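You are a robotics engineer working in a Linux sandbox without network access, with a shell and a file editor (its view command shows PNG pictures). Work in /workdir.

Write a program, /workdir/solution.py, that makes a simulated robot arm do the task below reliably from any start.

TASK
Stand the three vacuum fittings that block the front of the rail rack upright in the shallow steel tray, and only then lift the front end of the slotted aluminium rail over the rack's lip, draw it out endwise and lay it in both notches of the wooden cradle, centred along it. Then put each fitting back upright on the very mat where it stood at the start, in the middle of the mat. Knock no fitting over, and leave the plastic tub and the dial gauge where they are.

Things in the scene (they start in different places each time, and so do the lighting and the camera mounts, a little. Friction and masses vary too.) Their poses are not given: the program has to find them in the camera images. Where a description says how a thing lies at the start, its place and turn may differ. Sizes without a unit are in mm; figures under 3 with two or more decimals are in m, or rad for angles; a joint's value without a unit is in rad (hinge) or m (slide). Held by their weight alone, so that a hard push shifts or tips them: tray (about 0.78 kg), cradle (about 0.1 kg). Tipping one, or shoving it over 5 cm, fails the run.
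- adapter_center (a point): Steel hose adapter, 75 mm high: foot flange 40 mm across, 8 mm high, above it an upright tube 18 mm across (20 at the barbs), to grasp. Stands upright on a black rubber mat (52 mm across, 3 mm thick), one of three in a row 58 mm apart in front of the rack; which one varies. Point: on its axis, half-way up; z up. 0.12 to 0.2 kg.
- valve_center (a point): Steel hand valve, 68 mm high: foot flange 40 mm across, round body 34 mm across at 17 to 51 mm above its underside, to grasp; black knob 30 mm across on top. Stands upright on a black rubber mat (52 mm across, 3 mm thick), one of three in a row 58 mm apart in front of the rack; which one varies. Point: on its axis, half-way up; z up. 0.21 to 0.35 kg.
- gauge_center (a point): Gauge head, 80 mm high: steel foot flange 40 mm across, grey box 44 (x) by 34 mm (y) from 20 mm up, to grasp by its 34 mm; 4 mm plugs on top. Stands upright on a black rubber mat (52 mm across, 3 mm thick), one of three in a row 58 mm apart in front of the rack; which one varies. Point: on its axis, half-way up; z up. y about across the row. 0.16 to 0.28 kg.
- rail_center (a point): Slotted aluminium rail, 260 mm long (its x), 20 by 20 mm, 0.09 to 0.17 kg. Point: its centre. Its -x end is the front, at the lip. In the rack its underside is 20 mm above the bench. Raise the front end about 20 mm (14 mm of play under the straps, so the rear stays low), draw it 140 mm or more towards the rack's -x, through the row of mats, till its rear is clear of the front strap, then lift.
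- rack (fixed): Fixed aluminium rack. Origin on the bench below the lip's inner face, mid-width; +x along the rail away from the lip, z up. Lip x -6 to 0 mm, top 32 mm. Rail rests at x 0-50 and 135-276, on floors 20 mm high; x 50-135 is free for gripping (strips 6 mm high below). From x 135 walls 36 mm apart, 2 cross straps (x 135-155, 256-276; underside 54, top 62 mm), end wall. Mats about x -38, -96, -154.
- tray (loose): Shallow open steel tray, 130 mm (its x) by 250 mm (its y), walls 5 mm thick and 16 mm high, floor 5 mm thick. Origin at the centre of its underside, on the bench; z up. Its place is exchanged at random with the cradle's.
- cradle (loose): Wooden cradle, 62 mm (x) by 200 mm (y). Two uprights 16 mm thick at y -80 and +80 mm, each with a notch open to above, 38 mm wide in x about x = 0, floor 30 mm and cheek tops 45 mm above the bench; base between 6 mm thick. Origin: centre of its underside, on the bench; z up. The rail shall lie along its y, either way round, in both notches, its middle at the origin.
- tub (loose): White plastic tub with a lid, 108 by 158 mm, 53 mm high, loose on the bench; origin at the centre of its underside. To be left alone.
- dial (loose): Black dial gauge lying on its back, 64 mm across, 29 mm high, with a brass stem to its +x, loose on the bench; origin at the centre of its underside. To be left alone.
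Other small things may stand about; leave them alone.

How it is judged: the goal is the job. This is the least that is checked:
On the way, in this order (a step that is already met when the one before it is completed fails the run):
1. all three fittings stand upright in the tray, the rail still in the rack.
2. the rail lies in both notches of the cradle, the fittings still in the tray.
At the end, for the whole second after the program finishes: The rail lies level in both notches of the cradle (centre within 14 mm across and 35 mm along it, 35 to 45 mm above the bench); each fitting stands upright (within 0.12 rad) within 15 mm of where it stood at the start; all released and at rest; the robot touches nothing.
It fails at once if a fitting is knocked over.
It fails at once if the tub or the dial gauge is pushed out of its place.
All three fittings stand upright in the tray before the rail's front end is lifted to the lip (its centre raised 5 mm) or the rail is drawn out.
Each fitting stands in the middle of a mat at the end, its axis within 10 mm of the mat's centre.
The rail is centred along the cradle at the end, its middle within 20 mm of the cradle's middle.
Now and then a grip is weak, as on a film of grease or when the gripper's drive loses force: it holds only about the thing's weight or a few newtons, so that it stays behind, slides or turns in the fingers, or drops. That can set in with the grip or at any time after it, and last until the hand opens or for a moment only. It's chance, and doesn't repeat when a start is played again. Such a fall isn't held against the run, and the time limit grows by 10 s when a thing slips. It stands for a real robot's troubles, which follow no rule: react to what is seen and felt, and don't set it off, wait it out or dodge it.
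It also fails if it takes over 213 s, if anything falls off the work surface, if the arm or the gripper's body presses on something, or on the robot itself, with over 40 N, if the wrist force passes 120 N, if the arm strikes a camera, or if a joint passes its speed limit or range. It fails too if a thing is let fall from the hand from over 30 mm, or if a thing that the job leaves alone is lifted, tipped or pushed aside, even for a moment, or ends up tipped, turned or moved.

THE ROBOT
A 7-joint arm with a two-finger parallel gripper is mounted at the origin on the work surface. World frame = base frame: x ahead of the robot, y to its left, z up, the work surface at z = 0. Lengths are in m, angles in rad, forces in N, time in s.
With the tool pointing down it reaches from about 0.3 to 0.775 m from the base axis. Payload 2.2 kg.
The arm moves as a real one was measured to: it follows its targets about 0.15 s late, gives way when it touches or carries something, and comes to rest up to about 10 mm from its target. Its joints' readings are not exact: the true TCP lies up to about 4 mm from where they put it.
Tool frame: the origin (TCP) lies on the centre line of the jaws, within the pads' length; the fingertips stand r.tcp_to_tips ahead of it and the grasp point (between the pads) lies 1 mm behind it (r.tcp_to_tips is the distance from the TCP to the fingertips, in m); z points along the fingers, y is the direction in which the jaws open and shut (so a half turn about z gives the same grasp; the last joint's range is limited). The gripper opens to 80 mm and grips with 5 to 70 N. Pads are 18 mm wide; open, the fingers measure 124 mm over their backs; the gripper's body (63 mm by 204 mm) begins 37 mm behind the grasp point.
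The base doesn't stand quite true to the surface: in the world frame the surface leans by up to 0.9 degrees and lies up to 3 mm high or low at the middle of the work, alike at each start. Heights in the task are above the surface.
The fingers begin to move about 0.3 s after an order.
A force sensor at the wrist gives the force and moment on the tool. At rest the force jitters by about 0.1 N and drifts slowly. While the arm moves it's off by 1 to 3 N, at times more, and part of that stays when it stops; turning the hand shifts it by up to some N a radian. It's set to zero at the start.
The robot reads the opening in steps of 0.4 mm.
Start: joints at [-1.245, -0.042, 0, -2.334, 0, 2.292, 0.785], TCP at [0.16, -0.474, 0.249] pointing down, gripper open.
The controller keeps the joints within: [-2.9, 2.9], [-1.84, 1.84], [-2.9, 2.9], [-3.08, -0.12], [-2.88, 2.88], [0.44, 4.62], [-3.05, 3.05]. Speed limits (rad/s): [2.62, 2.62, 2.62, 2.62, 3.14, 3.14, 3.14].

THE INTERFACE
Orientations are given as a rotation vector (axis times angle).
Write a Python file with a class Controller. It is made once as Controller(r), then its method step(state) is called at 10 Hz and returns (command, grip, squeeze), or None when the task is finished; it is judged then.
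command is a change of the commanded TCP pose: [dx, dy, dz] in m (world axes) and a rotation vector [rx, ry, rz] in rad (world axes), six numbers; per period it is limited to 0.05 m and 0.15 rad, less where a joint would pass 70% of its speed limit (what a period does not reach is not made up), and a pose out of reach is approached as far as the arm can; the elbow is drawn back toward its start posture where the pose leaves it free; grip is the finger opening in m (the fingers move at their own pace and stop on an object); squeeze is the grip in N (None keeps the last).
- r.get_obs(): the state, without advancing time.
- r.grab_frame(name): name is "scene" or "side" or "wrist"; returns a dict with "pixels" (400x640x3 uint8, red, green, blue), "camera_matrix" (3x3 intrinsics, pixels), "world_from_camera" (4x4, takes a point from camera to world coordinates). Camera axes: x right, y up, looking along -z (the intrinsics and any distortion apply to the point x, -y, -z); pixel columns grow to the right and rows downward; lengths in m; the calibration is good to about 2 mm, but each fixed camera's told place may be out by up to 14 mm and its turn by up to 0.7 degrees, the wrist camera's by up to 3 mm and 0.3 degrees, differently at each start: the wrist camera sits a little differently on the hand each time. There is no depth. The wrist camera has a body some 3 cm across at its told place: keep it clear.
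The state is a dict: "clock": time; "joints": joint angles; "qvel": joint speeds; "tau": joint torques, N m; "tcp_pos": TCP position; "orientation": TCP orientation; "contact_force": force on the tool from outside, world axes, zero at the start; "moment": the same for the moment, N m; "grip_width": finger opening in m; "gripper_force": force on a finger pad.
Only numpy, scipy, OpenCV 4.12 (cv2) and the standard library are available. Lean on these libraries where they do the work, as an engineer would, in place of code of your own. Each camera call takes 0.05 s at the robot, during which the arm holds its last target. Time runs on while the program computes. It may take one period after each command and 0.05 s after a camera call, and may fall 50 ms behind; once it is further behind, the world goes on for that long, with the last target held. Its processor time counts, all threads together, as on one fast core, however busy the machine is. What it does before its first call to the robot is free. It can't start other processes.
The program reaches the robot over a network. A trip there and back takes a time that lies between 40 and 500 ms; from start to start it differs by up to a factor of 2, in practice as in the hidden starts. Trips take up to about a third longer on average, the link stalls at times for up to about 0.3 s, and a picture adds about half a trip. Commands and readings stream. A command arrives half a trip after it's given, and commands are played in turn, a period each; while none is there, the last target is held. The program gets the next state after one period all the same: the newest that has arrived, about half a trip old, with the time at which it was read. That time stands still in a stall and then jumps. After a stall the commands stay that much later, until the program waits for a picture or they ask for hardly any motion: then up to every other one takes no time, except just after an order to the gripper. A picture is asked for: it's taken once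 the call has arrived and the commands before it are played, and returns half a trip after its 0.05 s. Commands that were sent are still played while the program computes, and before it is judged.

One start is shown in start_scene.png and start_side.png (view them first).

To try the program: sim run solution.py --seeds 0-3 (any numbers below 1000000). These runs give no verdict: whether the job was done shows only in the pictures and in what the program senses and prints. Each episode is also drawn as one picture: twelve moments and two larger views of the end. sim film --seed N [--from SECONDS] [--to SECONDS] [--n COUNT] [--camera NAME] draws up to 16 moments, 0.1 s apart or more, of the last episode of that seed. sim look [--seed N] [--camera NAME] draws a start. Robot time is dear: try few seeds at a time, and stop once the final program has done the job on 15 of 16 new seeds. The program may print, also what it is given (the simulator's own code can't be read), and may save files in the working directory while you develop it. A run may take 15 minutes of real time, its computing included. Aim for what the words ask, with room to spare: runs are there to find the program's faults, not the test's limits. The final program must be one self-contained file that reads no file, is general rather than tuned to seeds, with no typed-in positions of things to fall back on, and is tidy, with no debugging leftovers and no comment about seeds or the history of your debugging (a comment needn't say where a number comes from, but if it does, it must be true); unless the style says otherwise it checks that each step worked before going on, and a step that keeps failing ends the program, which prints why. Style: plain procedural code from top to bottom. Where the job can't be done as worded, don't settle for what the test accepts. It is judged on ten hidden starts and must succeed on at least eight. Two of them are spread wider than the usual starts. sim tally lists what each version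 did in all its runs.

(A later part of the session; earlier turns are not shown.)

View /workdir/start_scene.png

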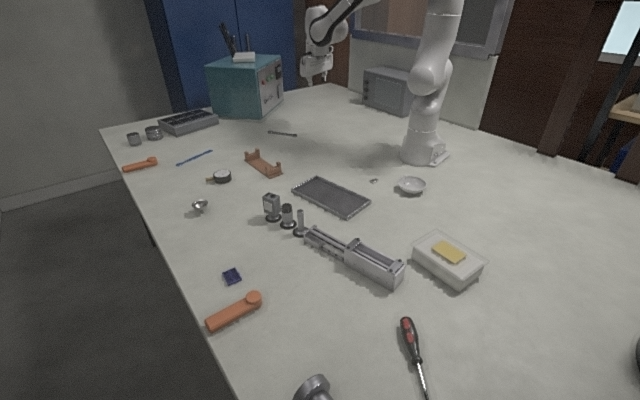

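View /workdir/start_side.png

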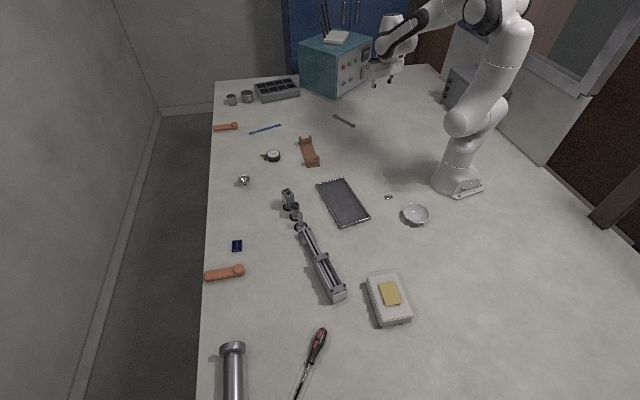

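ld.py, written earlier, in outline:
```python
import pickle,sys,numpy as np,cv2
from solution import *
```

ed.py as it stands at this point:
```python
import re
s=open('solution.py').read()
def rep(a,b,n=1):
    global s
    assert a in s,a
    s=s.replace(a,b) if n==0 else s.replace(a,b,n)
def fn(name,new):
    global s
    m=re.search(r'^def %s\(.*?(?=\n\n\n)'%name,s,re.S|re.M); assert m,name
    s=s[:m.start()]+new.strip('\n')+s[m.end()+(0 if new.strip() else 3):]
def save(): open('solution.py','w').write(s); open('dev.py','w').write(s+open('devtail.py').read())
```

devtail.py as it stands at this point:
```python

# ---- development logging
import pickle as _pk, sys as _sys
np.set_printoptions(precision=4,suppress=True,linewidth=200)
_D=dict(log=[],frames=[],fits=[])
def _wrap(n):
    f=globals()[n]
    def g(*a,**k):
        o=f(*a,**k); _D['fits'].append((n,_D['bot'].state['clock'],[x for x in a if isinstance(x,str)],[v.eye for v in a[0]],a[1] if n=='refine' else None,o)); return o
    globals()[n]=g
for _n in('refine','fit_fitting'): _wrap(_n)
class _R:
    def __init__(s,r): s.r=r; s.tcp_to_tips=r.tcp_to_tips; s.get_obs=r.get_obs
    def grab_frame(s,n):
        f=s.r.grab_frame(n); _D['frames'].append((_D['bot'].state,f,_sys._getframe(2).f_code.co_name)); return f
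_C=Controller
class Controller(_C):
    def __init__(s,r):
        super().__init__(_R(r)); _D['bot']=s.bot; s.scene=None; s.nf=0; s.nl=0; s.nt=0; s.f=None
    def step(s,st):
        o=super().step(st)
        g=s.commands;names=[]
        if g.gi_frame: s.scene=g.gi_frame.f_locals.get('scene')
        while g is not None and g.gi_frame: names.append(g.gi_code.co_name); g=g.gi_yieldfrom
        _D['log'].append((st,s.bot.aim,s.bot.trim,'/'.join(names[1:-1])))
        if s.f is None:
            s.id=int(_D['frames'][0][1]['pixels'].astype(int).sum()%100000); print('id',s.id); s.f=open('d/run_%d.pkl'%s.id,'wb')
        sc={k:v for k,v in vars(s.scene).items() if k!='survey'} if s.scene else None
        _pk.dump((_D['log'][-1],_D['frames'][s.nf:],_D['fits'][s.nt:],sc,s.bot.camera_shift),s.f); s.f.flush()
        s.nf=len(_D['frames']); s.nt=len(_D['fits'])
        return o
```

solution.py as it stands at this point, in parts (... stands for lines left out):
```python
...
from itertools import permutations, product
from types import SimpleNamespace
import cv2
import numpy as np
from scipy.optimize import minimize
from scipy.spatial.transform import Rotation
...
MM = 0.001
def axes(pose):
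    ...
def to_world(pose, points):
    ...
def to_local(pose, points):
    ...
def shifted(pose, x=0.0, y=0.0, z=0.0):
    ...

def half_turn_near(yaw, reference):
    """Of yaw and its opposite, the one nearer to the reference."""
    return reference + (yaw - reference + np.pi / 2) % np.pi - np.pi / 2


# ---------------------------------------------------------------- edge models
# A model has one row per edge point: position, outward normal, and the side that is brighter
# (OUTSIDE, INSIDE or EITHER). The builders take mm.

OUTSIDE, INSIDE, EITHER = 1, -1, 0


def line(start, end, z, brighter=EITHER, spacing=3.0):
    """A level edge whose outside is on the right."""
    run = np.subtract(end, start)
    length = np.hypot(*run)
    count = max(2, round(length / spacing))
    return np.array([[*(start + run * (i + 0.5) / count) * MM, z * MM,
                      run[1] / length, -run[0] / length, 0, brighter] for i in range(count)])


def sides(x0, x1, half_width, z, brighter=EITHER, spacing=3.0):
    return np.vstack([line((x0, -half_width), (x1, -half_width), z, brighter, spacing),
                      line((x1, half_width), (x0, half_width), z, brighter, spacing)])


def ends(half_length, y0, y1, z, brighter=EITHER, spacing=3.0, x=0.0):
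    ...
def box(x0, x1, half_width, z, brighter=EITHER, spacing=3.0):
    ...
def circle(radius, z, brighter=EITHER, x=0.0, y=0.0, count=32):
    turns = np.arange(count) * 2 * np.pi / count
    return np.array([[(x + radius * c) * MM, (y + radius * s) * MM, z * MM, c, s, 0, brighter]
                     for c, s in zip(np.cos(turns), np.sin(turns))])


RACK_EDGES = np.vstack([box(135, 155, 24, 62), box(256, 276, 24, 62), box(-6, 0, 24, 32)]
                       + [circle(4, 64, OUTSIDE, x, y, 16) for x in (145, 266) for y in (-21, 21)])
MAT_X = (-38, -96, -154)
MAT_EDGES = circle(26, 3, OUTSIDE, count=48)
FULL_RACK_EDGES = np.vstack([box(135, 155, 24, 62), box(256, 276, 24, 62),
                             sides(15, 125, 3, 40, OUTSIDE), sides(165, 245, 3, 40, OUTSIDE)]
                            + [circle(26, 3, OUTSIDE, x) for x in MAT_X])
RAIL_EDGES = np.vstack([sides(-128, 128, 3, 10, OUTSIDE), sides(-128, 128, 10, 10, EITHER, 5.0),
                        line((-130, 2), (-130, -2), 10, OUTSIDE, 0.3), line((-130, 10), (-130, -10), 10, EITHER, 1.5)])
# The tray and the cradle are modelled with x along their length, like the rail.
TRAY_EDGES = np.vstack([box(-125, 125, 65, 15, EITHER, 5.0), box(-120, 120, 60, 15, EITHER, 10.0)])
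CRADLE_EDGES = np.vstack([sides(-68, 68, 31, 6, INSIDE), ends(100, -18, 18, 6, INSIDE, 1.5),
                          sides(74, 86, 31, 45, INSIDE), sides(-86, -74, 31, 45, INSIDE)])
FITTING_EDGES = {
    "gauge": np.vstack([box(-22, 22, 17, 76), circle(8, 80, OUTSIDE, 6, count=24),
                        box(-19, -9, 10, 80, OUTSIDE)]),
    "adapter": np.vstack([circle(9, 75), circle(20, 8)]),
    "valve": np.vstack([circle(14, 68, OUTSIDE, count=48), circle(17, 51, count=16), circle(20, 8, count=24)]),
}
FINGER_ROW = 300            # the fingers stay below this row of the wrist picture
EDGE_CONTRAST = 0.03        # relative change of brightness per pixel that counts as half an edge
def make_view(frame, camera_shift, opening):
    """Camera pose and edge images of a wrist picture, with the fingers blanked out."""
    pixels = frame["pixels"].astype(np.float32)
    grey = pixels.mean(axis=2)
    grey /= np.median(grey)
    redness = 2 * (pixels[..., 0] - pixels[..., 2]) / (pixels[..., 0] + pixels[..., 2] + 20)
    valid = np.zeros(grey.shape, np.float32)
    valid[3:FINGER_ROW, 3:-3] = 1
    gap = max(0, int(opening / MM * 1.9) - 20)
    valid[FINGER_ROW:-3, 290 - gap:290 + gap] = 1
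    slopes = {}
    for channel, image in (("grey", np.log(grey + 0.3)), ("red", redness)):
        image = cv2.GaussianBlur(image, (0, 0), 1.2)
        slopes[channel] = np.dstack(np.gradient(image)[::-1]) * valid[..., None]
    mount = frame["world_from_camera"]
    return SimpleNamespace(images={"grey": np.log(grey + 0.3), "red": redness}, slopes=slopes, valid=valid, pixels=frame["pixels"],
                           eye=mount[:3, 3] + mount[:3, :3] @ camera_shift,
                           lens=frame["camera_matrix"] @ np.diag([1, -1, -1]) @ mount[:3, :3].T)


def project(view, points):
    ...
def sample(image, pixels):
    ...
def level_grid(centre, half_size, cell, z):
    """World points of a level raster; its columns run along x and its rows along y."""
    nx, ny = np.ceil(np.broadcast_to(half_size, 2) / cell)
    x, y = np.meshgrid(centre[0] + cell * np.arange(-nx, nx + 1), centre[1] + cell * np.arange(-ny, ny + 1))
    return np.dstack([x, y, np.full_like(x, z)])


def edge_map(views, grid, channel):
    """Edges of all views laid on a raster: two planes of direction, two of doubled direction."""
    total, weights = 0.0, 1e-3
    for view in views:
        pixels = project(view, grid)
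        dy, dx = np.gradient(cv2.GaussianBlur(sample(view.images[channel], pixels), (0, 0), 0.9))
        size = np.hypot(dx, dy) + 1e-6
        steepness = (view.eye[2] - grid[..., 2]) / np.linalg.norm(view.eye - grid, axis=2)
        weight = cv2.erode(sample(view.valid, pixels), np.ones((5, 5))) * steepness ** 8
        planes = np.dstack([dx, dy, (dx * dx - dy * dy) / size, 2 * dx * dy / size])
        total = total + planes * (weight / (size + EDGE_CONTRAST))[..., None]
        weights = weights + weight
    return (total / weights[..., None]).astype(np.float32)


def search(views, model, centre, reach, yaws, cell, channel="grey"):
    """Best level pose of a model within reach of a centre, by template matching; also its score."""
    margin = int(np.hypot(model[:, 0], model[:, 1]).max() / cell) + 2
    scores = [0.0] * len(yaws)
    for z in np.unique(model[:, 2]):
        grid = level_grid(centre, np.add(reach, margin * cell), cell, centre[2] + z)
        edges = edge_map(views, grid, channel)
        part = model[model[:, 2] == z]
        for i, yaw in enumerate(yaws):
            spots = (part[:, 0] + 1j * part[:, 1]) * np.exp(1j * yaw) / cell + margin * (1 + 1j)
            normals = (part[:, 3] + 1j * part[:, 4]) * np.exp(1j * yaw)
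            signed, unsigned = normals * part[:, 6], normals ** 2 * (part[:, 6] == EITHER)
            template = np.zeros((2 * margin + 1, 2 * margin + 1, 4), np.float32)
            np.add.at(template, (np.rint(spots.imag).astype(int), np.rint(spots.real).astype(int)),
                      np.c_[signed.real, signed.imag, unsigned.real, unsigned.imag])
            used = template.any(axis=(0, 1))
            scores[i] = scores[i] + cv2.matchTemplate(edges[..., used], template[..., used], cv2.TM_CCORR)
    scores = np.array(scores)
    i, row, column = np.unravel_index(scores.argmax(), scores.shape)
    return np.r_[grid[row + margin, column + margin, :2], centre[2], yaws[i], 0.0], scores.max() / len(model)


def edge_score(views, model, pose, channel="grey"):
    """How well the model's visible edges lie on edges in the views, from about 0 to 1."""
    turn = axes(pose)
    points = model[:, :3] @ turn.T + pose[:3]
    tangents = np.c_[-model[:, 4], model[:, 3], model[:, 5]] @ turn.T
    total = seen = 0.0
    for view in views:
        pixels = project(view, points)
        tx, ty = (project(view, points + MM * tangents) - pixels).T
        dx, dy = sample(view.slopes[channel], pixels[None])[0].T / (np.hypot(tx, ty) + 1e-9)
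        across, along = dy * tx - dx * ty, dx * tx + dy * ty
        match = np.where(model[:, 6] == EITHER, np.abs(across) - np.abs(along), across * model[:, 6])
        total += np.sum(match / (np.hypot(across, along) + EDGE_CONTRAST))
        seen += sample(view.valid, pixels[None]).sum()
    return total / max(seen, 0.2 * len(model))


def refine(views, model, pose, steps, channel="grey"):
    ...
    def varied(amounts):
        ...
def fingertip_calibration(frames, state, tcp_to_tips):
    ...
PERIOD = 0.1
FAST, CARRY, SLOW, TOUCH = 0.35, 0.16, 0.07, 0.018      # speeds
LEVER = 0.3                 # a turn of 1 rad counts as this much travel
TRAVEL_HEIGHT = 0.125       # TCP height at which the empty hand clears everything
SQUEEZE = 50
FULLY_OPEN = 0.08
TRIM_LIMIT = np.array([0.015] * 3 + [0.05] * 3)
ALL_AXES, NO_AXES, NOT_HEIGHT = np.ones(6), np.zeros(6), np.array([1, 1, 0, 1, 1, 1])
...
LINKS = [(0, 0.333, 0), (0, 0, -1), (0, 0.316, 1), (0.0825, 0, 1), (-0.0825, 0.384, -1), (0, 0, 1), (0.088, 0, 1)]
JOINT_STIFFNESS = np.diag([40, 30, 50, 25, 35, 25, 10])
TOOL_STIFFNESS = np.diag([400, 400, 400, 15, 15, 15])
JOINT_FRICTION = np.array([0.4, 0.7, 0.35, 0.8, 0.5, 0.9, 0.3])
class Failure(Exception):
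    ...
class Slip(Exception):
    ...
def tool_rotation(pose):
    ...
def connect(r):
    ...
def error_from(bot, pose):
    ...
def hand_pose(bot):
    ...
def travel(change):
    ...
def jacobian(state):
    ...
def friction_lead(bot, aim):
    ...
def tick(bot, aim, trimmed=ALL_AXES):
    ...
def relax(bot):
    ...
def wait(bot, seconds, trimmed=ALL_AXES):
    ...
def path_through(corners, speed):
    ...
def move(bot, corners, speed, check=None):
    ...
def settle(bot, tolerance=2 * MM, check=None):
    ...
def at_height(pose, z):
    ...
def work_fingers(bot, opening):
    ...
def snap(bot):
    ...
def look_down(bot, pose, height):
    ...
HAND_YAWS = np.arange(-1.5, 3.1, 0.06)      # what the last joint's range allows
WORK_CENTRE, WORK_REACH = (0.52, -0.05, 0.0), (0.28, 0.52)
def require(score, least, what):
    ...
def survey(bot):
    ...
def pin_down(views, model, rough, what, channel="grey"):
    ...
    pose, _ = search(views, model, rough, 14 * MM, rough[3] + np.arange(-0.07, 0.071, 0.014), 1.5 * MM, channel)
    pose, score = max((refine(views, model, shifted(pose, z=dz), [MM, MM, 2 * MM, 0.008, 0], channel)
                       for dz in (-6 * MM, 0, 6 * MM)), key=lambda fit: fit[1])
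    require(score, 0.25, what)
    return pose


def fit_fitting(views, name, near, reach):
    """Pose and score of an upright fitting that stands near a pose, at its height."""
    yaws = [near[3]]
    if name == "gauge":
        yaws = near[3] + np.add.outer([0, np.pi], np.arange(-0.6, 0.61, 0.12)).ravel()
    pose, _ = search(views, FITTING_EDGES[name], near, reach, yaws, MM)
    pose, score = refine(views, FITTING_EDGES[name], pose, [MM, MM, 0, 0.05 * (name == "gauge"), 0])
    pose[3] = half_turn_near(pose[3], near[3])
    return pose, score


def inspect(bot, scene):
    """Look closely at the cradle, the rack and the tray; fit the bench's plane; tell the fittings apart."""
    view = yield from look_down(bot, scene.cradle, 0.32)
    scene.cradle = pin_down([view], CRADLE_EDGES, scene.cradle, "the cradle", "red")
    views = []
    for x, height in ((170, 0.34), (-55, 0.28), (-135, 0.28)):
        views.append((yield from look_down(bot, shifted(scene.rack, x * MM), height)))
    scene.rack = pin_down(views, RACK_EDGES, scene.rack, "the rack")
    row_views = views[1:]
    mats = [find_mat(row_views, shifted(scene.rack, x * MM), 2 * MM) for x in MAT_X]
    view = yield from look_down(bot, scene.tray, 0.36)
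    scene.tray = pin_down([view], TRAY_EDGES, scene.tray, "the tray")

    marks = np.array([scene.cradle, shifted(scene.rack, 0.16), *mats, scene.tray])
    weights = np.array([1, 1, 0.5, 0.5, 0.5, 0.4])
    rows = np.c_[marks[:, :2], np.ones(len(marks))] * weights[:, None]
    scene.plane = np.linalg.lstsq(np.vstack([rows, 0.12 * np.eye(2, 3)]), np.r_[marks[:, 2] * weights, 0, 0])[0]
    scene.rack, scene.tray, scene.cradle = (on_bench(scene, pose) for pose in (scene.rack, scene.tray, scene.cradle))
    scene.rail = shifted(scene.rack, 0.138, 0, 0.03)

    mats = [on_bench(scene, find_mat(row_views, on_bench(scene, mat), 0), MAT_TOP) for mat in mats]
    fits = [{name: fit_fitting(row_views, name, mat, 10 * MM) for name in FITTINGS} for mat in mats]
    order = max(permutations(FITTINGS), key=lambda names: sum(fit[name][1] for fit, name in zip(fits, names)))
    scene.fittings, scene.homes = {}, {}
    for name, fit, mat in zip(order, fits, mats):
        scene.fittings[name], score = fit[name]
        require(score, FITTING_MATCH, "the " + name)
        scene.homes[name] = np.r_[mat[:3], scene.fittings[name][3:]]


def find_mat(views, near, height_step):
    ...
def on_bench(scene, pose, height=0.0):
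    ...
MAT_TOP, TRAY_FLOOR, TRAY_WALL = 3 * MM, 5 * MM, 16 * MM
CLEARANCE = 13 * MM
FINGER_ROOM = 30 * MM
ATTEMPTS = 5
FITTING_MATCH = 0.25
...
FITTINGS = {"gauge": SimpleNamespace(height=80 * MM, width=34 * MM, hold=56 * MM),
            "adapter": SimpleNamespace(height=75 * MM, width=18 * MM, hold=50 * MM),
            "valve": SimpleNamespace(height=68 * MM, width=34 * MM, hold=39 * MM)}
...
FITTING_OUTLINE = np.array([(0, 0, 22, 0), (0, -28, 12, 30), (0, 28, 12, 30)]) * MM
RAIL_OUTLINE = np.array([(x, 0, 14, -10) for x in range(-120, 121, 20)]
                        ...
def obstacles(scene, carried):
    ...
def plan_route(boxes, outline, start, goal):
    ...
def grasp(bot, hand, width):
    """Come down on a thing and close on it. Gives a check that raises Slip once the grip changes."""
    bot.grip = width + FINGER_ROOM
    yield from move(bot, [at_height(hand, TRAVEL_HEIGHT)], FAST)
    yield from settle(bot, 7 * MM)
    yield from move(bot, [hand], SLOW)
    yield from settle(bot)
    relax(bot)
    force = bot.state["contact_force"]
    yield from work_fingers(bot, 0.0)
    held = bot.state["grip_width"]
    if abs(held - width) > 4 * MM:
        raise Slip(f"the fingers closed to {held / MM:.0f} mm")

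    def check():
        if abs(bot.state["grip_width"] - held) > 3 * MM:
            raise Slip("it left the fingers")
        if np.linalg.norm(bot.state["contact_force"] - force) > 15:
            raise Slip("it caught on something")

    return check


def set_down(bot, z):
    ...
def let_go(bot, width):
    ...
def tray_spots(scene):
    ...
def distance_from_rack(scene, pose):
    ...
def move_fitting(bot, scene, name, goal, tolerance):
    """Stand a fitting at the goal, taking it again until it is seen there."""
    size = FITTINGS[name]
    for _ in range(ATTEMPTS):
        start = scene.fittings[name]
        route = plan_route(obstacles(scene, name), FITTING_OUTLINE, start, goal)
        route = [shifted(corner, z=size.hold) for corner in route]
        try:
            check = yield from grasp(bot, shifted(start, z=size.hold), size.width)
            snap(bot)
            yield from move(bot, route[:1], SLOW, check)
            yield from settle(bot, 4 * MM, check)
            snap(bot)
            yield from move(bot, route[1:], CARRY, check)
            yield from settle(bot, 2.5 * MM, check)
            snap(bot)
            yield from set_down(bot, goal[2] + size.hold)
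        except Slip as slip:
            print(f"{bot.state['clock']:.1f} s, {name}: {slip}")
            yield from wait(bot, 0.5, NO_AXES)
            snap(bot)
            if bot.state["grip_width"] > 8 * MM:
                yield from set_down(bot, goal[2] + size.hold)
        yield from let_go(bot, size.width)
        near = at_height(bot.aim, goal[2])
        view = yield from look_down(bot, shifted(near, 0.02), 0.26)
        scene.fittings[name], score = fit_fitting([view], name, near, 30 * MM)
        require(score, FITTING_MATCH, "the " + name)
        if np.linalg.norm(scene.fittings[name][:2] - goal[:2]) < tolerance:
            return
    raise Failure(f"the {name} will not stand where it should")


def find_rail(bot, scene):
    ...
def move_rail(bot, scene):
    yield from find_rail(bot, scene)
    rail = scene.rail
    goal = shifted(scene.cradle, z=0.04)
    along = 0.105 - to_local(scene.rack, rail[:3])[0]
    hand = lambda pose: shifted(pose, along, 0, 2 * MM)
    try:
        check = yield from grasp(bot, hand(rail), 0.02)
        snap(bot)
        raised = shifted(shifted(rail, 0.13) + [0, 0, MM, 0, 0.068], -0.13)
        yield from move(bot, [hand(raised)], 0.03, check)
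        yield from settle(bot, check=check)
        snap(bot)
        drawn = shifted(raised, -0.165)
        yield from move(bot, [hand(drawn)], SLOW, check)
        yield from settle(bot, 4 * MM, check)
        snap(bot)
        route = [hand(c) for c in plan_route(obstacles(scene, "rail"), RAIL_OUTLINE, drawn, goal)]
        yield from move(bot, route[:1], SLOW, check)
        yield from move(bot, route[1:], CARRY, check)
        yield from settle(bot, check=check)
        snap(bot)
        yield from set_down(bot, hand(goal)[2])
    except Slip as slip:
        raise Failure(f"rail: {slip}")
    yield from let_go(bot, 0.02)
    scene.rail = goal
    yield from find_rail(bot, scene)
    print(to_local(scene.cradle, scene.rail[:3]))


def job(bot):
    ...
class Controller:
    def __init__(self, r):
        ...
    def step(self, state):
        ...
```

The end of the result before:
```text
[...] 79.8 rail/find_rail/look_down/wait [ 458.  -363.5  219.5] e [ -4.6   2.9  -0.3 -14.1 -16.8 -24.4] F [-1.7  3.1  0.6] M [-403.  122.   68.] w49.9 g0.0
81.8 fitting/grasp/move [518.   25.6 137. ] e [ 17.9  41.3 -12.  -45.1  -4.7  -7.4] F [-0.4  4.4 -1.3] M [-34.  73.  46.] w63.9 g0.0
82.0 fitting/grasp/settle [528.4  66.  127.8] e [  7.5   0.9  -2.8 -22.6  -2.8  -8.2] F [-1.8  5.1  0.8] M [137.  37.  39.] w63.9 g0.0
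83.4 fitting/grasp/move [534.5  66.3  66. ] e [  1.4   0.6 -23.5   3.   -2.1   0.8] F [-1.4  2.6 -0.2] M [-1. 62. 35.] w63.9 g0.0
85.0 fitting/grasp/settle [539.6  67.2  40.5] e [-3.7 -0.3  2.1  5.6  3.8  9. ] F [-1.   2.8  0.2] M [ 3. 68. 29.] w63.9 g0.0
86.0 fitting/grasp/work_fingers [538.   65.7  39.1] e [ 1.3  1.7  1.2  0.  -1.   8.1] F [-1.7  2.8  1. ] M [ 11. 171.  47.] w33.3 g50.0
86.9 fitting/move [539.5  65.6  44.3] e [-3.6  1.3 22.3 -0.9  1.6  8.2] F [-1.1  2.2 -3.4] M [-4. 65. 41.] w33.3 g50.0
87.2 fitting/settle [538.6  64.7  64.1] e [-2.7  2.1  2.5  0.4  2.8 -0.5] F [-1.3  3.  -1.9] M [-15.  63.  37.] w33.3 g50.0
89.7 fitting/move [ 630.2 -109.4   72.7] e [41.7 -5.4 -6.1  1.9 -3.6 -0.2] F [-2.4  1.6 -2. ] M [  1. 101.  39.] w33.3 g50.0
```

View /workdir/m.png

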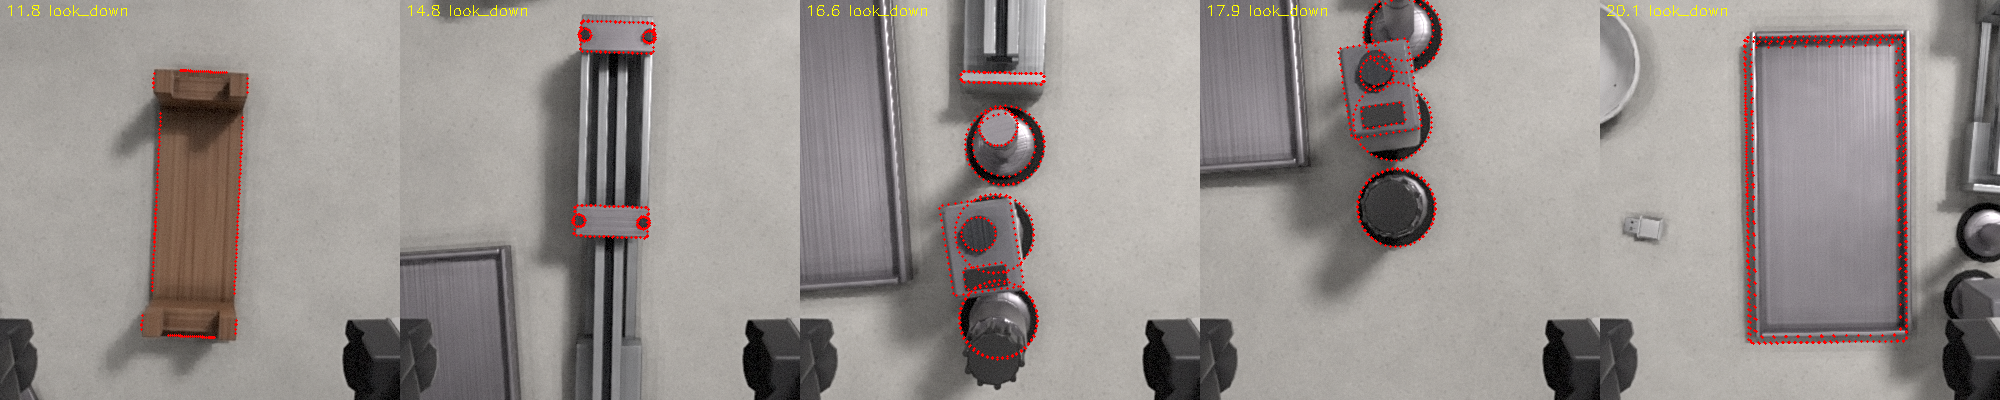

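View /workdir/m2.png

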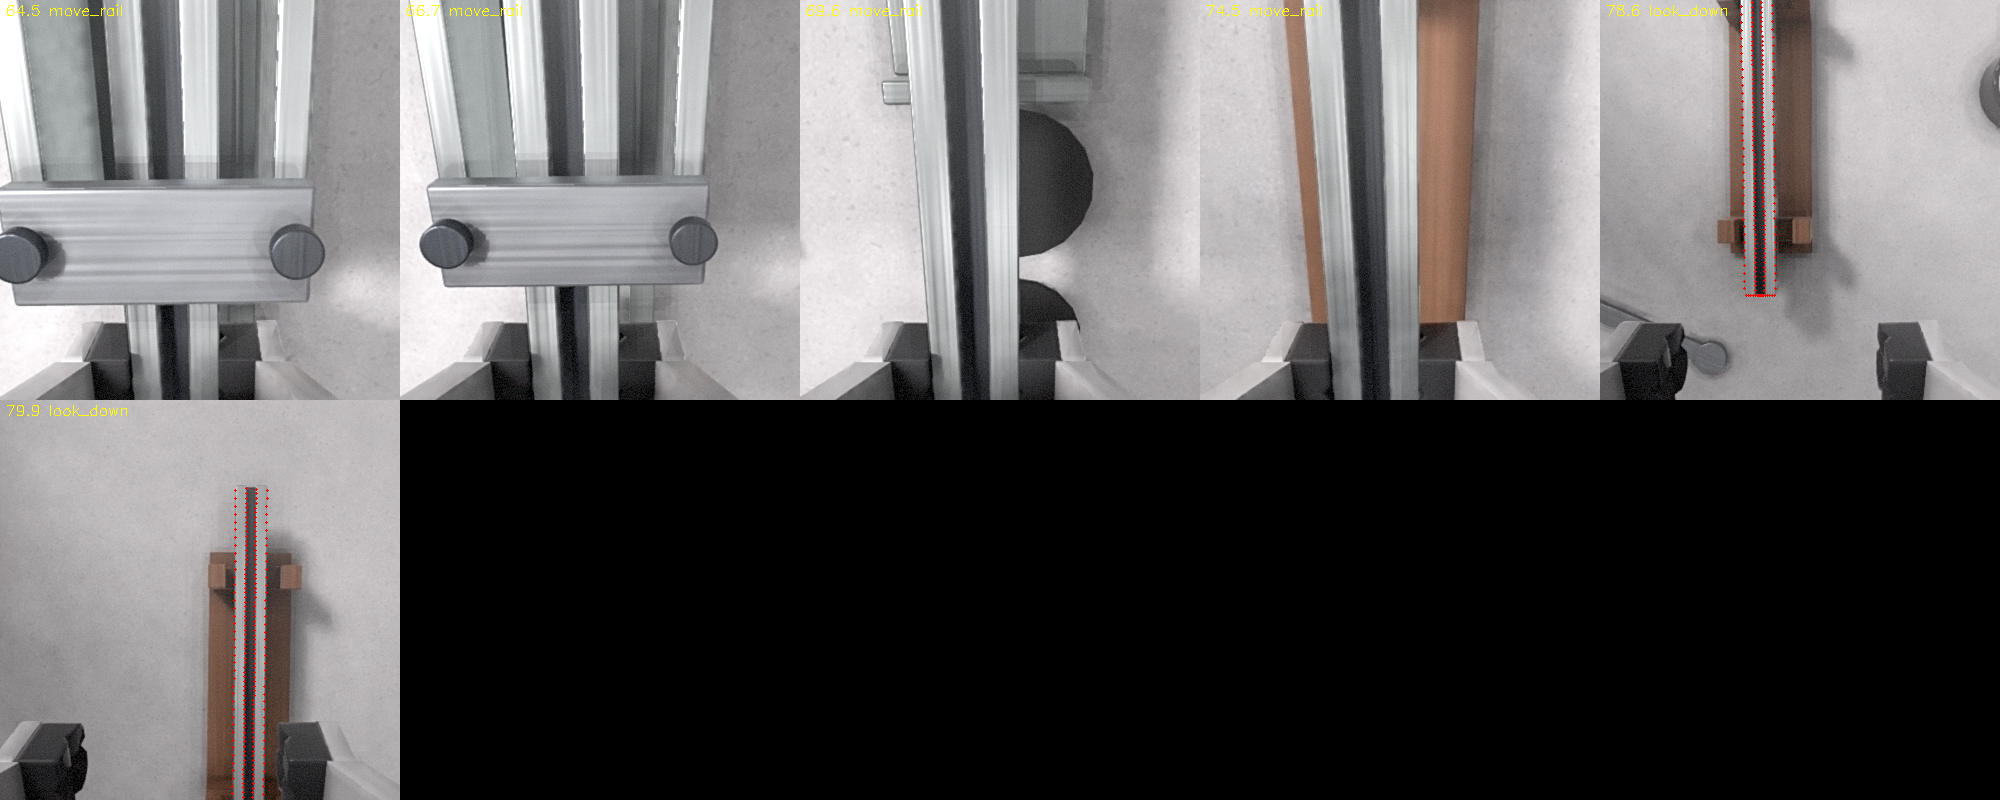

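```bash
cd /workdir; cat > t5.py <<'E'
from ld import *
rows={'valve':[],'adapter':[]};rails=[]
for i in sys.argv[1:]:
    L,F,T,S,sh=load(i);V=[make_view(f,sh,st['grip_width']) for st,f,n in F]
    for n,t,s,eyes,m,o in T:
        vs=[v for v in V if any(np.allclose(e,v.eye) for e in eyes)]
        if n=='fit_fitting' and s[0] in rows and (t>25 or np.allclose(o[0],next(x for x in S if x and 'fittings' in x)['fittings'][s[0]])):
            for v in vs:
                g=level_grid(o[0],.0297,.0003,o[0][2]+FITTINGS[s[0]].height);im=sample(v.pixels[...,::-1],project(v,g))[:199,:199].copy()
                cv2.circle(im,(99,99),1,(0,0,255));rows[s[0]].append(im)
        if n=='refine' and len(m)==len(RAIL_EDGES) and t<70:
            g=level_grid(shifted(o[0],-.13),.0297,.0003,o[0][2]+.008);im=sample(vs[0].pixels[...,::-1],project(vs[0],g))[:199,:199].copy();cv2.circle(im,(99,99),1,(0,0,255));rails.append(im)
ims=rows['valve']+rows['adapter']+rails
while len(ims)%8: ims.append(ims[0]*0)
cv2.imwrite('m.png',cv2.convertScaleAbs(np.vstack([np.hstack(ims[i:i+8]) for i in range(0,len(ims),8)]),alpha=1.5))
E
python3 t5.py 44008 22133 27110 17279
```

View /workdir/m.png

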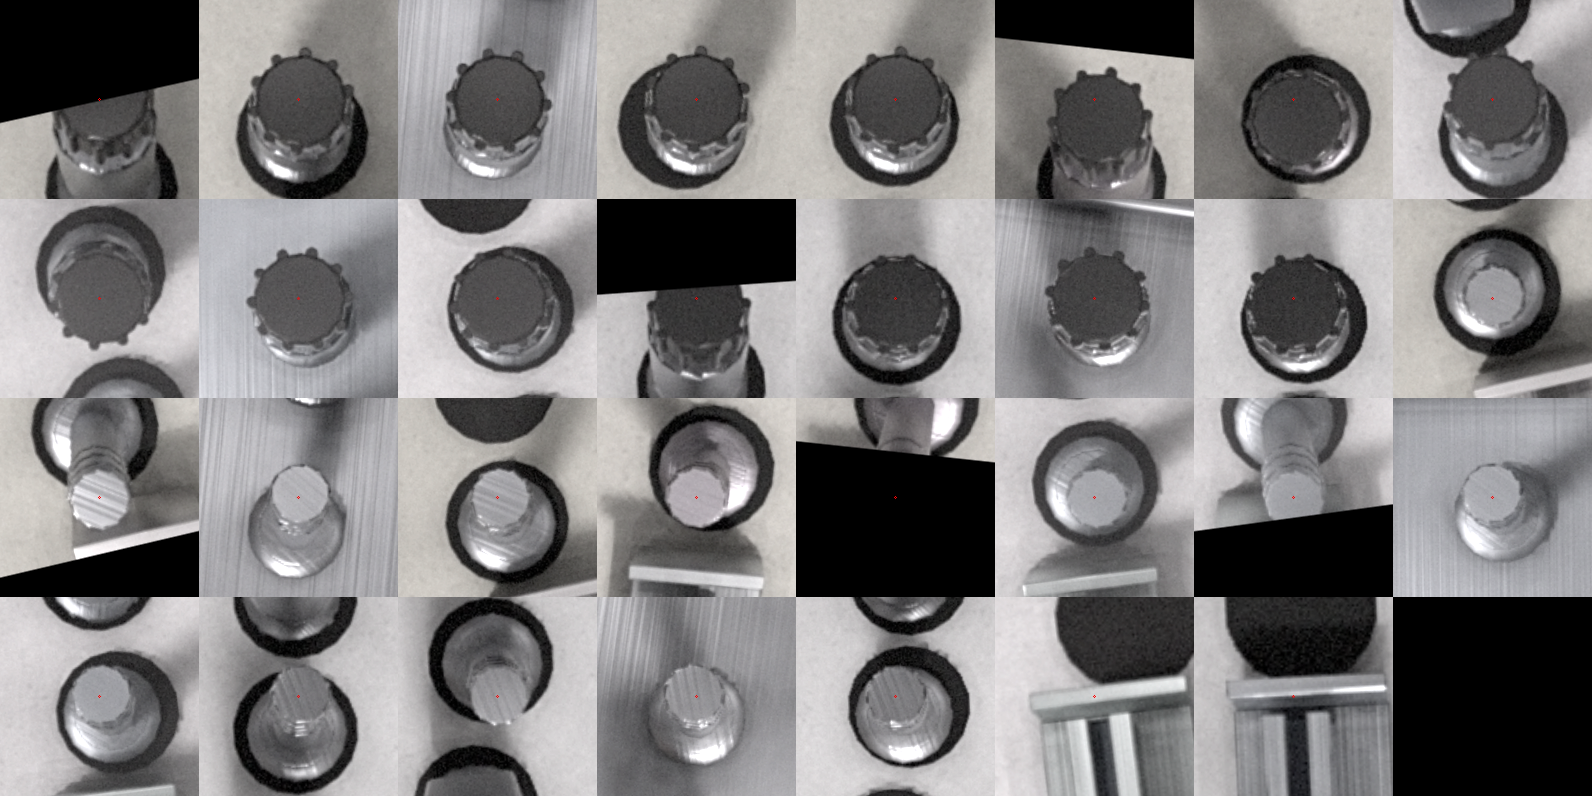

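```bash
cd /workdir; cat > e2.py <<'E'
from ed import *
rep('''# A model has one row per edge point: position, outward normal, and the side that is brighter
# (OUTSIDE, INSIDE or EITHER). The builders take mm.

OUTSIDE, INSIDE, EITHER = 1, -1, 0''','''# A model has one row per point: position, outward normal, and what is seen there: an edge that is
# brighter OUTSIDE, INSIDE or on EITHER side, or a PLAIN surface. The builders take mm.

OUTSIDE, INSIDE, EITHER, PLAIN = (1, 0, 0), (-1, 0, 0), (0, 1, 0), (0, 0, 1)''')
rep("0, brighter]","0, *kind]",0);rep("brighter=","kind=",0);rep(", brighter,",", kind,",0)
a=__import__('ed').s
import ed
i=a.index("RAIL_EDGES =");j=a.index("# The tray and the cradle are")
ed.s=a[:i]+'''RAIL_EDGES = np.vstack([sides(-120, 128, 3, 10, OUTSIDE), sides(-129, -120, 3, 10, OUTSIDE, 0.5),
                        sides(-128, 128, 10, 10, EITHER, 5.0),
                        line((-130, 2), (-130, -2), 10, OUTSIDE, 0.2), line((-130, 10), (-130, -10), 10, EITHER, 3.0)])
'''+a[j:]
rep('''np.vstack([circle(14, 68, OUTSIDE, count=48), circle(17, 51, count=16), circle(20, 8, count=24)])''','''np.vstack([circle(13.3, 68, OUTSIDE, count=48), circle(11, 68, PLAIN), circle(6, 68, PLAIN, count=8),
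                        circle(17, 51, count=16), circle(20, 8, count=16)])''')
rep("circle(9, 75), circle(20, 8)","circle(8.8, 75), circle(19.7, 8)")
rep('''    slopes = {}
    for channel, image in (("grey", np.log(grey + 0.3)), ("red", redness)):
        image = cv2.GaussianBlur(image, (0, 0), 1.2)
        slopes[channel] = np.dstack(np.gradient(image)[::-1]) * valid[..., None]
''','''    images = {"grey": np.log(grey + 0.3), "red": redness}
    slopes = {channel: np.dstack(np.gradient(cv2.GaussianBlur(image, (0, 0), 1.2))[::-1]) * valid[..., None]
              for channel, image in images.items()}
''')
rep('''images={"grey": np.log(grey + 0.3), "red": redness}, slopes=slopes, valid=valid, pixels=frame["pixels"],''','images=images, slopes=slopes, valid=valid,')
rep("two planes of direction, two of doubled direction.","planes of direction (2), doubled direction (2), plainness.")
rep("2 * dx * dy / size])","2 * dx * dy / size, plainness(size)])")
rep("def edge_map",'''def plainness(slope):
    return 0.5 * (EDGE_CONTRAST - slope)


def edge_map''')
rep("normals ** 2 * (part[:, 6] == EITHER)","normals ** 2 * part[:, 7]")
rep("2 * margin + 1, 4)","2 * margin + 1, 5)");rep("unsigned.imag])","unsigned.imag, part[:, 8]])")
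rep('''        match = np.where(model[:, 6] == EITHER, np.abs(across) - np.abs(along), across * model[:, 6])
        total += np.sum(match / (np.hypot(across, along) + EDGE_CONTRAST))
        seen += sample(view.valid, pixels[None]).sum()
''','''        size, valid = np.hypot(across, along), sample(view.valid, pixels[None])[0]
        match = np.sum(model[:, 6:].T * [across, np.abs(across) - np.abs(along), plainness(size)], axis=0)
        total += np.sum(valid * match / (size + EDGE_CONTRAST))
        seen += valid.sum()
''')
fn('settle','''
def settle(bot, tolerance=2.5 * MM, check=None):
    """Wait a short while for the hand to reach its aim."""
    for _ in range(12):
        error = error_from(bot, bot.aim)
        if np.linalg.norm(error[:3]) < tolerance and 0.13 * np.linalg.norm(error[3:]) < tolerance:
            break
        yield from tick(bot, bot.aim)
        if check:
            check()
    yield from wait(bot, 0.2, NO_AXES)
''')
rep("settle(bot, 2.5 * MM, check)","settle(bot, 4 * MM, check)")
rep("yield from settle(bot, 7 * MM)","yield from wait(bot, 0.2)")
rep("    rail = scene.rail\n","    rail = on_bench(scene, scene.rail, 0.03)\n")
open('devtail.py','a').close()
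d=open('devtail.py').read().replace("s.bot.aim,s.bot.trim,","s.bot.aim,(s.bot.trim,s.bot.sent[0],s.bot.sent[1].as_rotvec(),s.bot.slack.copy()),");open('devtail.py','w').write(d)
save()
E
python3 e2.py
cat > t6.py <<'E'
from ld import *
import time
for i in sys.argv[1:]:
    L,F,T,S,sh=load(i);V=[make_view(f,sh,st['grip_width']) for st,f,n in F];sc=next(x for x in S if x and 'fittings' in x);done=0
    for n,t,s,eyes,m,o in T:
        vs=[v for v in V if any(np.allclose(e,v.eye) for e in eyes)]
        if n=='fit_fitting' and t<25 and not done:
            done=1
            for nm,p in sc['fittings'].items():
                r={k:fit_fitting(vs,k,p,.01) for k in FITTINGS};print(i,nm,(r[nm][0]-p)[:2]*1e3,{k:round(float(x[1]),2) for k,x in r.items()})
        if n=='fit_fitting' and t>25:
            t0=time.time();p,c=fit_fitting(vs,s[0],o[0],.08);t0=time.time()-t0
            print(i,round(t),s,(p-o[0])[:2]*1e3,round(c,2),'false',np.array([fit_fitting(vs,s[0],shifted(o[0],*d),.02)[1]*100 for d in((.035,0),(-.035,0),(0,.035),(0,-.035),(.06,0))]),round(t0,2))
        if n=='refine' and len(m)>290:
            p,_=search(vs,RAIL_EDGES,o[0],.025,[o[0][3]],.0015);p,c=refine(vs,RAIL_EDGES,p,[.002,MM,MM,.008,.008]);print('rail',to_local(sc['rack'],p[:3])*1e3,to_local(sc['cradle'],p[:3])*1e3,c)
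E
python3 t6.py 44008 22133 27110 17279
```

```text
44008 adapter [-0.1 -0.3] {'gauge': 0.14, 'adapter': 0.56, 'valve': 0.14}
44008 gauge [ 0. -0.] {'gauge': 0.44, 'adapter': 0.26, 'valve': 0.21}
44008 valve [ 0.6 -0. ] {'gauge': 0.17, 'adapter': 0.2, 'valve': 0.32}
44008 40 ['gauge'] [-0.  0.] 0.49 false [21.6 15.3 33.8 13.6 11.3] 0.16
44008 58 ['adapter'] [-0.  0.] 0.42 false [13.6 11.9  6.4  8.1  6.2] 0.02
44008 75 ['valve'] [ 0.1 -0.1] 0.43 false [11.4 16.5 16.1 13.1 16.8] 0.02
rail [142.4   3.   32.9] [ -70.1 -146.2   32.1] 0.7014908552484018
rail [163.9 167.2  45.7] [11.7 -2.3 44.9] 0.8449311385104422
44008 119 ['valve'] [-0.1 -0.4] 0.38 false [24.4 17.5 17.1 15.7 26. ] 0.03
44008 132 ['valve'] [ 0.1 -0.4] 0.41 false [23.  16.8 16.1 19.  26.7] 0.03
44008 150 ['adapter'] [-0.1  1. ] 0.54 false [27.9 15.6  8.7  9.8 11.9] 0.02
44008 166 ['gauge'] [0. 0.] 0.48 false [29.1 18.7  5.  11.7 27.7] 0.15
22133 adapter [-0.2  0.2] {'gauge': 0.24, 'adapter': 0.59, 'valve': 0.19}
22133 gauge [ 0.1 -0.7] {'gauge': 0.47, 'adapter': 0.29, 'valve': 0.2}
22133 valve [0.9 5.7] {'gauge': 0.13, 'adapter': 0.22, 'valve': 0.31}
27110 adapter [0.  0.4] {'gauge': 0.13, 'adapter': 0.53, 'valve': 0.19}
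27110 valve [ 0.5 -0.4] {'gauge': 0.15, 'adapter': 0.25, 'valve': 0.37}
27110 gauge [-0.  0.] {'gauge': 0.39, 'adapter': 0.29, 'valve': 0.23}
27110 32 ['gauge'] [ 0. -0.] 0.41 false [20.  11.4 19.2 17.7  2.7] 0.15
27110 44 ['adapter'] [-0.3 -0.4] 0.36 false [ 2.4  8.9  8.1 11.5  4.4] 0.01
27110 56 ['valve'] [ 0.3 -0.2] 0.4 false [19.1 15.7 14.4 18.6 19.1] 0.02
rail [134.    1.7  36.4] [ 509.7 -188.7   37.6] 0.6657986276377644
rail [-379.4  155.2   43.9] [ 9.3  2.6 44.8] 0.8022325257569699
27110 96 ['valve'] [ 5.1 44.2] 0.25 false [25.5 28.  16.4 18.6 25.6] 0.03
27110 109 ['adapter'] [-0.  -0.4] 0.59 false [10.6 24.9  9.6 10.7  8.9] 0.02
27110 123 ['gauge'] [ 0. -0.] 0.5 false [20.9 20.7 10.7 14.8 21.8] 0.14
17279 gauge [0. 0.] {'gauge': 0.51, 'adapter': 0.26, 'valve': 0.21}
17279 adapter [ 0.  -0.4] {'gauge': 0.19, 'adapter': 0.48, 'valve': 0.15}
17279 valve [0.7 0.5] {'gauge': 0.22, 'adapter': 0.26, 'valve': 0.36}
17279 34 ['gauge'] [0. 0.] 0.42 false [20.  17.6 12.2 15.6 12.6] 0.15
17279 47 ['adapter'] [-0.1 -0.1] 0.31 false [17.2  4.5  7.3 11.1 21.9] 0.02
17279 60 ['valve'] [ 0.8 -0.7] 0.33 false [15.5 17.3 14.8 21.4 15.5] 0.03
rail [133.1   1.4  31.2] [ 558.1 -321.3   33.2] 0.6701852093282515
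rail [-443.8  274.2   40.1] [ 6.8  0.1 41.6] 0.8199740606117093
17279 99 ['valve'] [0.4 0.3] 0.36 false [26.4 19.7 16.  16.5 26.4] 0.02
17279 114 ['adapter'] [-0.7  0. ] 0.54 false [20.5 21.7 10.6  9.5 20.8] 0.02
17279 130 ['gauge'] [0. 0.] 0.62 false [44.1 25.4 10.6 11.4 19.2] 0.15
```

```bash
cd /workdir; cat > e3.py <<'E'
from ed import *
import ed
a=ed.s
i=a.index("RAIL_EDGES =");j=a.index("# The tray and the cradle are")
ed.s=a[:i]+'''RAIL_EDGES = np.vstack([sides(-130, 130, 3, 10, OUTSIDE), sides(-130, 130, 10, 10, EITHER, 4.0)])
'''+a[j:]
rep('''def search(views, model, centre, reach, yaws, cell, channel="grey"):
    """Best level pose of a model within reach of a centre, by template matching; also its score."""''','''def search(views, model, centre, reach, yaws, cell, channel="grey"):
    """The five best (level pose, score) of a model within reach of a centre, by template matching."""''')
a=ed.s;i=a.index("    scores = np.array(scores)");j=a.index("\n\n\ndef edge_score")
ed.s=a[:i]+'''    best, turn = np.max(scores, axis=0), np.argmax(scores, axis=0)
    peaks = np.argwhere(best == cv2.dilate(best, np.ones((7, 7))))
    peaks = peaks[np.argsort(-best[tuple(peaks.T)])[:5]]
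    return [(np.r_[grid[row + margin, column + margin, :2], centre[2], yaws[turn[row, column]], 0.0],
             best[row, column] / len(model)) for row, column in peaks]'''+a[j:]
ed.s=re.sub(r'(= search\(.*\))\n',r'\1[0]\n',ed.s)
fn('fit_fitting','''
def fit_fitting(views, name, near, reach):
    """Pose and score of an upright fitting that stands near a pose, at its height."""
    yaws, steps = [near[3]], [MM, MM, 0, 0, 0]
    if name == "gauge":
        yaws, steps = near[3] + np.add.outer([0, np.pi], np.arange(-0.6, 0.61, 0.12)).ravel(), [MM, MM, 0, 0.05, 0]
    fits = [refine(views, FITTING_EDGES[name], pose, steps)
            for pose, _ in search(views, FITTING_EDGES[name], near, reach, yaws, MM)]
    pose, score = max(fits, key=lambda fit: fit[1])
    pose[3] = half_turn_near(pose[3], near[3])
    return pose, score
''')
fn('find_rail','''
def slot_start(view, rail):
    """Where along a roughly known rail its dark slot begins, which is its front end."""
    along = np.arange(-0.06, -0.2, -0.5 * MM)
    points = np.stack(np.broadcast_arrays(along, np.array([[-6.5], [0], [6.5]]) * MM, 10 * MM), axis=-1)
    left, slot, right = sample(view.images["grey"], project(view, to_world(rail, points)))
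    contrast = np.minimum(left, right) - slot
    return along[np.cumsum(np.sign(contrast - np.percentile(contrast, 85) / 2)).argmax()]


def find_rail(bot, scene):
    views = []
    for x, y in ((-0.115, 0), (0, 0.05)):
        views.append((yield from look_down(bot, shifted(scene.rail, x, y), 0.32)))
    pose, _ = search(views, RAIL_EDGES, scene.rail, 25 * MM, scene.rail[3] + np.arange(-0.1, 0.101, 0.02), 1.5 * MM)[0]
    pose, score = refine(views, RAIL_EDGES, pose, [0, MM, MM, 0.008, 0.008])
    require(score, 0.25, "the rail")
    scene.rail = shifted(pose, slot_start(views[0], pose) + 0.13)
    print("rail", to_local(scene.rack, scene.rail[:3]), scene.rail[3:] - scene.rack[3:])
''')
rep("((170, 0.34), (-55, 0.28), (-135, 0.28))","((170, 0.34), (-20, 0.29), (-75, 0.29), (-130, 0.29))")
save()
E
python3 e3.py; sed -i "s/v.pixels/f['pixels']/" t5.py
cat > sl.py <<'E'
from ld import *
for i in sys.argv[1:]:
    L,F,T,S,sh=load(i);cur=[]
    for st,aim,tr,n in L+[(L[-1][0],0,0,'let_go')]:
        hold=not any(k in n for k in('grasp','let_go','look','survey','inspect','find')) and n
        if hold: cur.append((st['clock'],st['gripper_force'],st['grip_width']*1e3,st['contact_force'][2],st['tcp_pos'][2]*1e3,np.linalg.norm((aim[:2]-st['tcp_pos'][:2]))*1e3))
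        elif cur:
            c=np.array(cur);cur=[];print(i,c[[0,-1],0],'g',c[:,1].min().round(),'w',c[:,2].min().round(1),c[:,2].max().round(1),'Fz',np.percentile(c[:,3],[10,50,85]),'z',c[[0,-1],4],c[:,4].max().round(),'exy',c[-1,5].round(1))
E
python3 sl.py 44008 27110 17279; sim run dev.py --seeds 3-7 | grep -v drawn
```

```text
44008 [27.2 37.1] g 50.0 w 33.6 33.6 Fz [-2.3 -1.8 -1. ] z [54.9 53.9] 92.0 exy 0.5
44008 [45.8 55.4] g 50.0 w 17.0 17.0 Fz [-2.3 -1.8 -0.9] z [50.3 49.3] 81.0 exy 1.9
44008 [65.1 72.2] g 50.0 w 33.3 33.3 Fz [-2.4 -2.  -1.6] z [33.4 34.6] 64.0 exy 1.5
44008 [83.4 96.3] g 50.0 w 19.7 19.7 Fz [-1.5 -0.7  0.5] z [34.  44.9] 76.0 exy 1.4
44008 [107.8 116.4] g 50.0 w 33.3 33.3 Fz [-2.4 -1.9 -1.3] z [37.3 36.2] 73.0 exy 0.8
44008 [124.6 129.3] g 50.0 w 33.3 33.3 Fz [-2.2 -1.8 -1.2] z [34.8 34.9] 49.0 exy 4.6
44008 [138.4 147. ] g 50.0 w 17.0 17.0 Fz [-2.1 -1.6 -0.9] z [47.3 48.5] 86.0 exy 0.8
44008 [155.2 163.5] g 50.0 w 33.6 33.6 Fz [-2.5 -1.8 -1.2] z [56.7 57.9] 93.0 exy 0.9
27110 [23.5 29.5] g 50.0 w 33.6 33.6 Fz [-2.8 -1.9 -1.3] z [57.2 63.3] 87.0 exy 2.7
27110 [36.1 41.1] g 50.0 w 17.0 17.0 Fz [-2.4 -1.6 -1.2] z [50.3 54. ] 83.0 exy 5.8
27110 [47.8 53.7] g 50.0 w 33.3 33.3 Fz [-3.3 -2.7 -1.5] z [40.4 44.9] 72.0 exy 2.2
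27110 [64.5 75.7] g 50.0 w 19.7 19.7 Fz [-1.6 -1.1 -0.5] z [36.1 42.7] 71.0 exy 3.6
27110 [86.2 93.1] g 50.0 w 33.3 33.3 Fz [-3.3 -2.7 -2. ] z [39.1 37.3] 73.0 exy 0.6
27110 [100.9 106.6] g 50.0 w 17.0 17.0 Fz [-1.9 -1.5 -0.7] z [51.9 49.4] 82.0 exy 1.8
27110 [113.1 120.5] g 50.0 w 33.6 33.6 Fz [-2.6 -1.9 -1.3] z [58.7 52.8] 88.0 exy 1.1
17279 [24.6 31.1] g 50.0 w 33.6 33.6 Fz [-2.6 -2.1 -1.1] z [58.7 64.1] 88.0 exy 3.1
17279 [38.8 44.9] g 49.0 w 17.0 17.0 Fz [-2.4 -1.7 -0.8] z [49.8 57.3] 83.0 exy 5.8
17279 [52.1 57.2] g 50.0 w 33.3 33.3 Fz [-3.9 -3.3 -2.7] z [38.8 43.3] 71.0 exy 2.6
17279 [68.4 79.9] g 50.0 w 19.7 19.7 Fz [-1.8 -1.2 -0.5] z [33.2 36.3] 71.0 exy 0.3
17279 [89.3 96. ] g 50.0 w 33.3 33.3 Fz [-3.8 -3.2 -2.7] z [40.2 37.6] 71.0 exy 3.7
17279 [104.5 111.7] g 50.0 w 17.0 17.0 Fz [-2.7 -1.8 -1. ] z [51.9 47.3] 81.0 exy 1.9
17279 [120.1 127.3] g 50.0 w 33.6 33.6 Fz [-2.8 -2.  -1.3] z [58.8 54. ] 87.0 exy 1.9
seed 3: ran (148.97 s, 4.07 s of it while the program computed)
  peaks (forces smoothed over 0.04 s; joint_speed as a share of its limit): {'wrist_N': 75.72, 'joint_speed': 0.59}
  printed:
    id 22133
    rail [0.1381 0.001  0.0318] [0.0036 0.0425]
    rail [-0.4726  0.205   0.0315] [0.0186 0.1602]
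    [0.0011 0.0002 0.0316]
    89.7 s, valve: the fingers closed to 0 mm
    126.9 s, gauge: the fingers closed to 1 mm
    135.9 s, gauge: the fingers closed to 1 mm
    143.6 s, gauge: the fingers closed to 1 mm
    Giving up: cannot find the gauge (match 0.25)
seed 4: ran (139.37 s, 3.77 s of it while the program computed)
  peaks (forces smoothed over 0.04 s; joint_speed as a share of its limit): {'wrist_N': 8.63, 'joint_speed': 0.43}
  printed:
    id 86977
    rail [0.1389 0.0035 0.035 ] [-0.0048  0.0005]
    rail [0.1654 0.1247 0.0427] [0.1224 0.0236]
    [-0.0009  0.0013  0.0421]
seed 5: ran (77.32 s, 3.7 s of it while the program computed)
  peaks (forces smoothed over 0.04 s; joint_speed as a share of its limit): {'wrist_N': 11.12, 'joint_speed': 0.45}
  printed:
    id 87074
    rail [0.1362 0.0024 0.0284] [-0.0083 -0.0074]
    Giving up: rail: it left the fingers
seed 6: ran (127.02 s, 3.75 s of it while the program computed)
  peaks (forces smoothed over 0.04 s; joint_speed as a share of its limit): {'wrist_N': 7.37, 'joint_speed': 0.44}
  printed:
    id 63380
    rail [0.1358 0.0026 0.032 ] [0.0011 0.0007]
    rail [-0.3099  0.0561  0.0414] [-0.0122  0.0447]
    [0.001  0.0004 0.0415]
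seed 7: ran (134.97 s, 3.58 s of it while the program computed)
  peaks (forces smoothed over 0.04 s; joint_speed as a share of its limit): {'wrist_N': 8.39, 'joint_speed': 0.59}
  printed:
    id 10031
    rail [0.1382 0.0015 0.0304] [0.0018 0.0578]
    rail [-0.3968  0.025   0.0453] [0.0136 0.0284]
    [0.0031 0.0006 0.0452]
5 run
```

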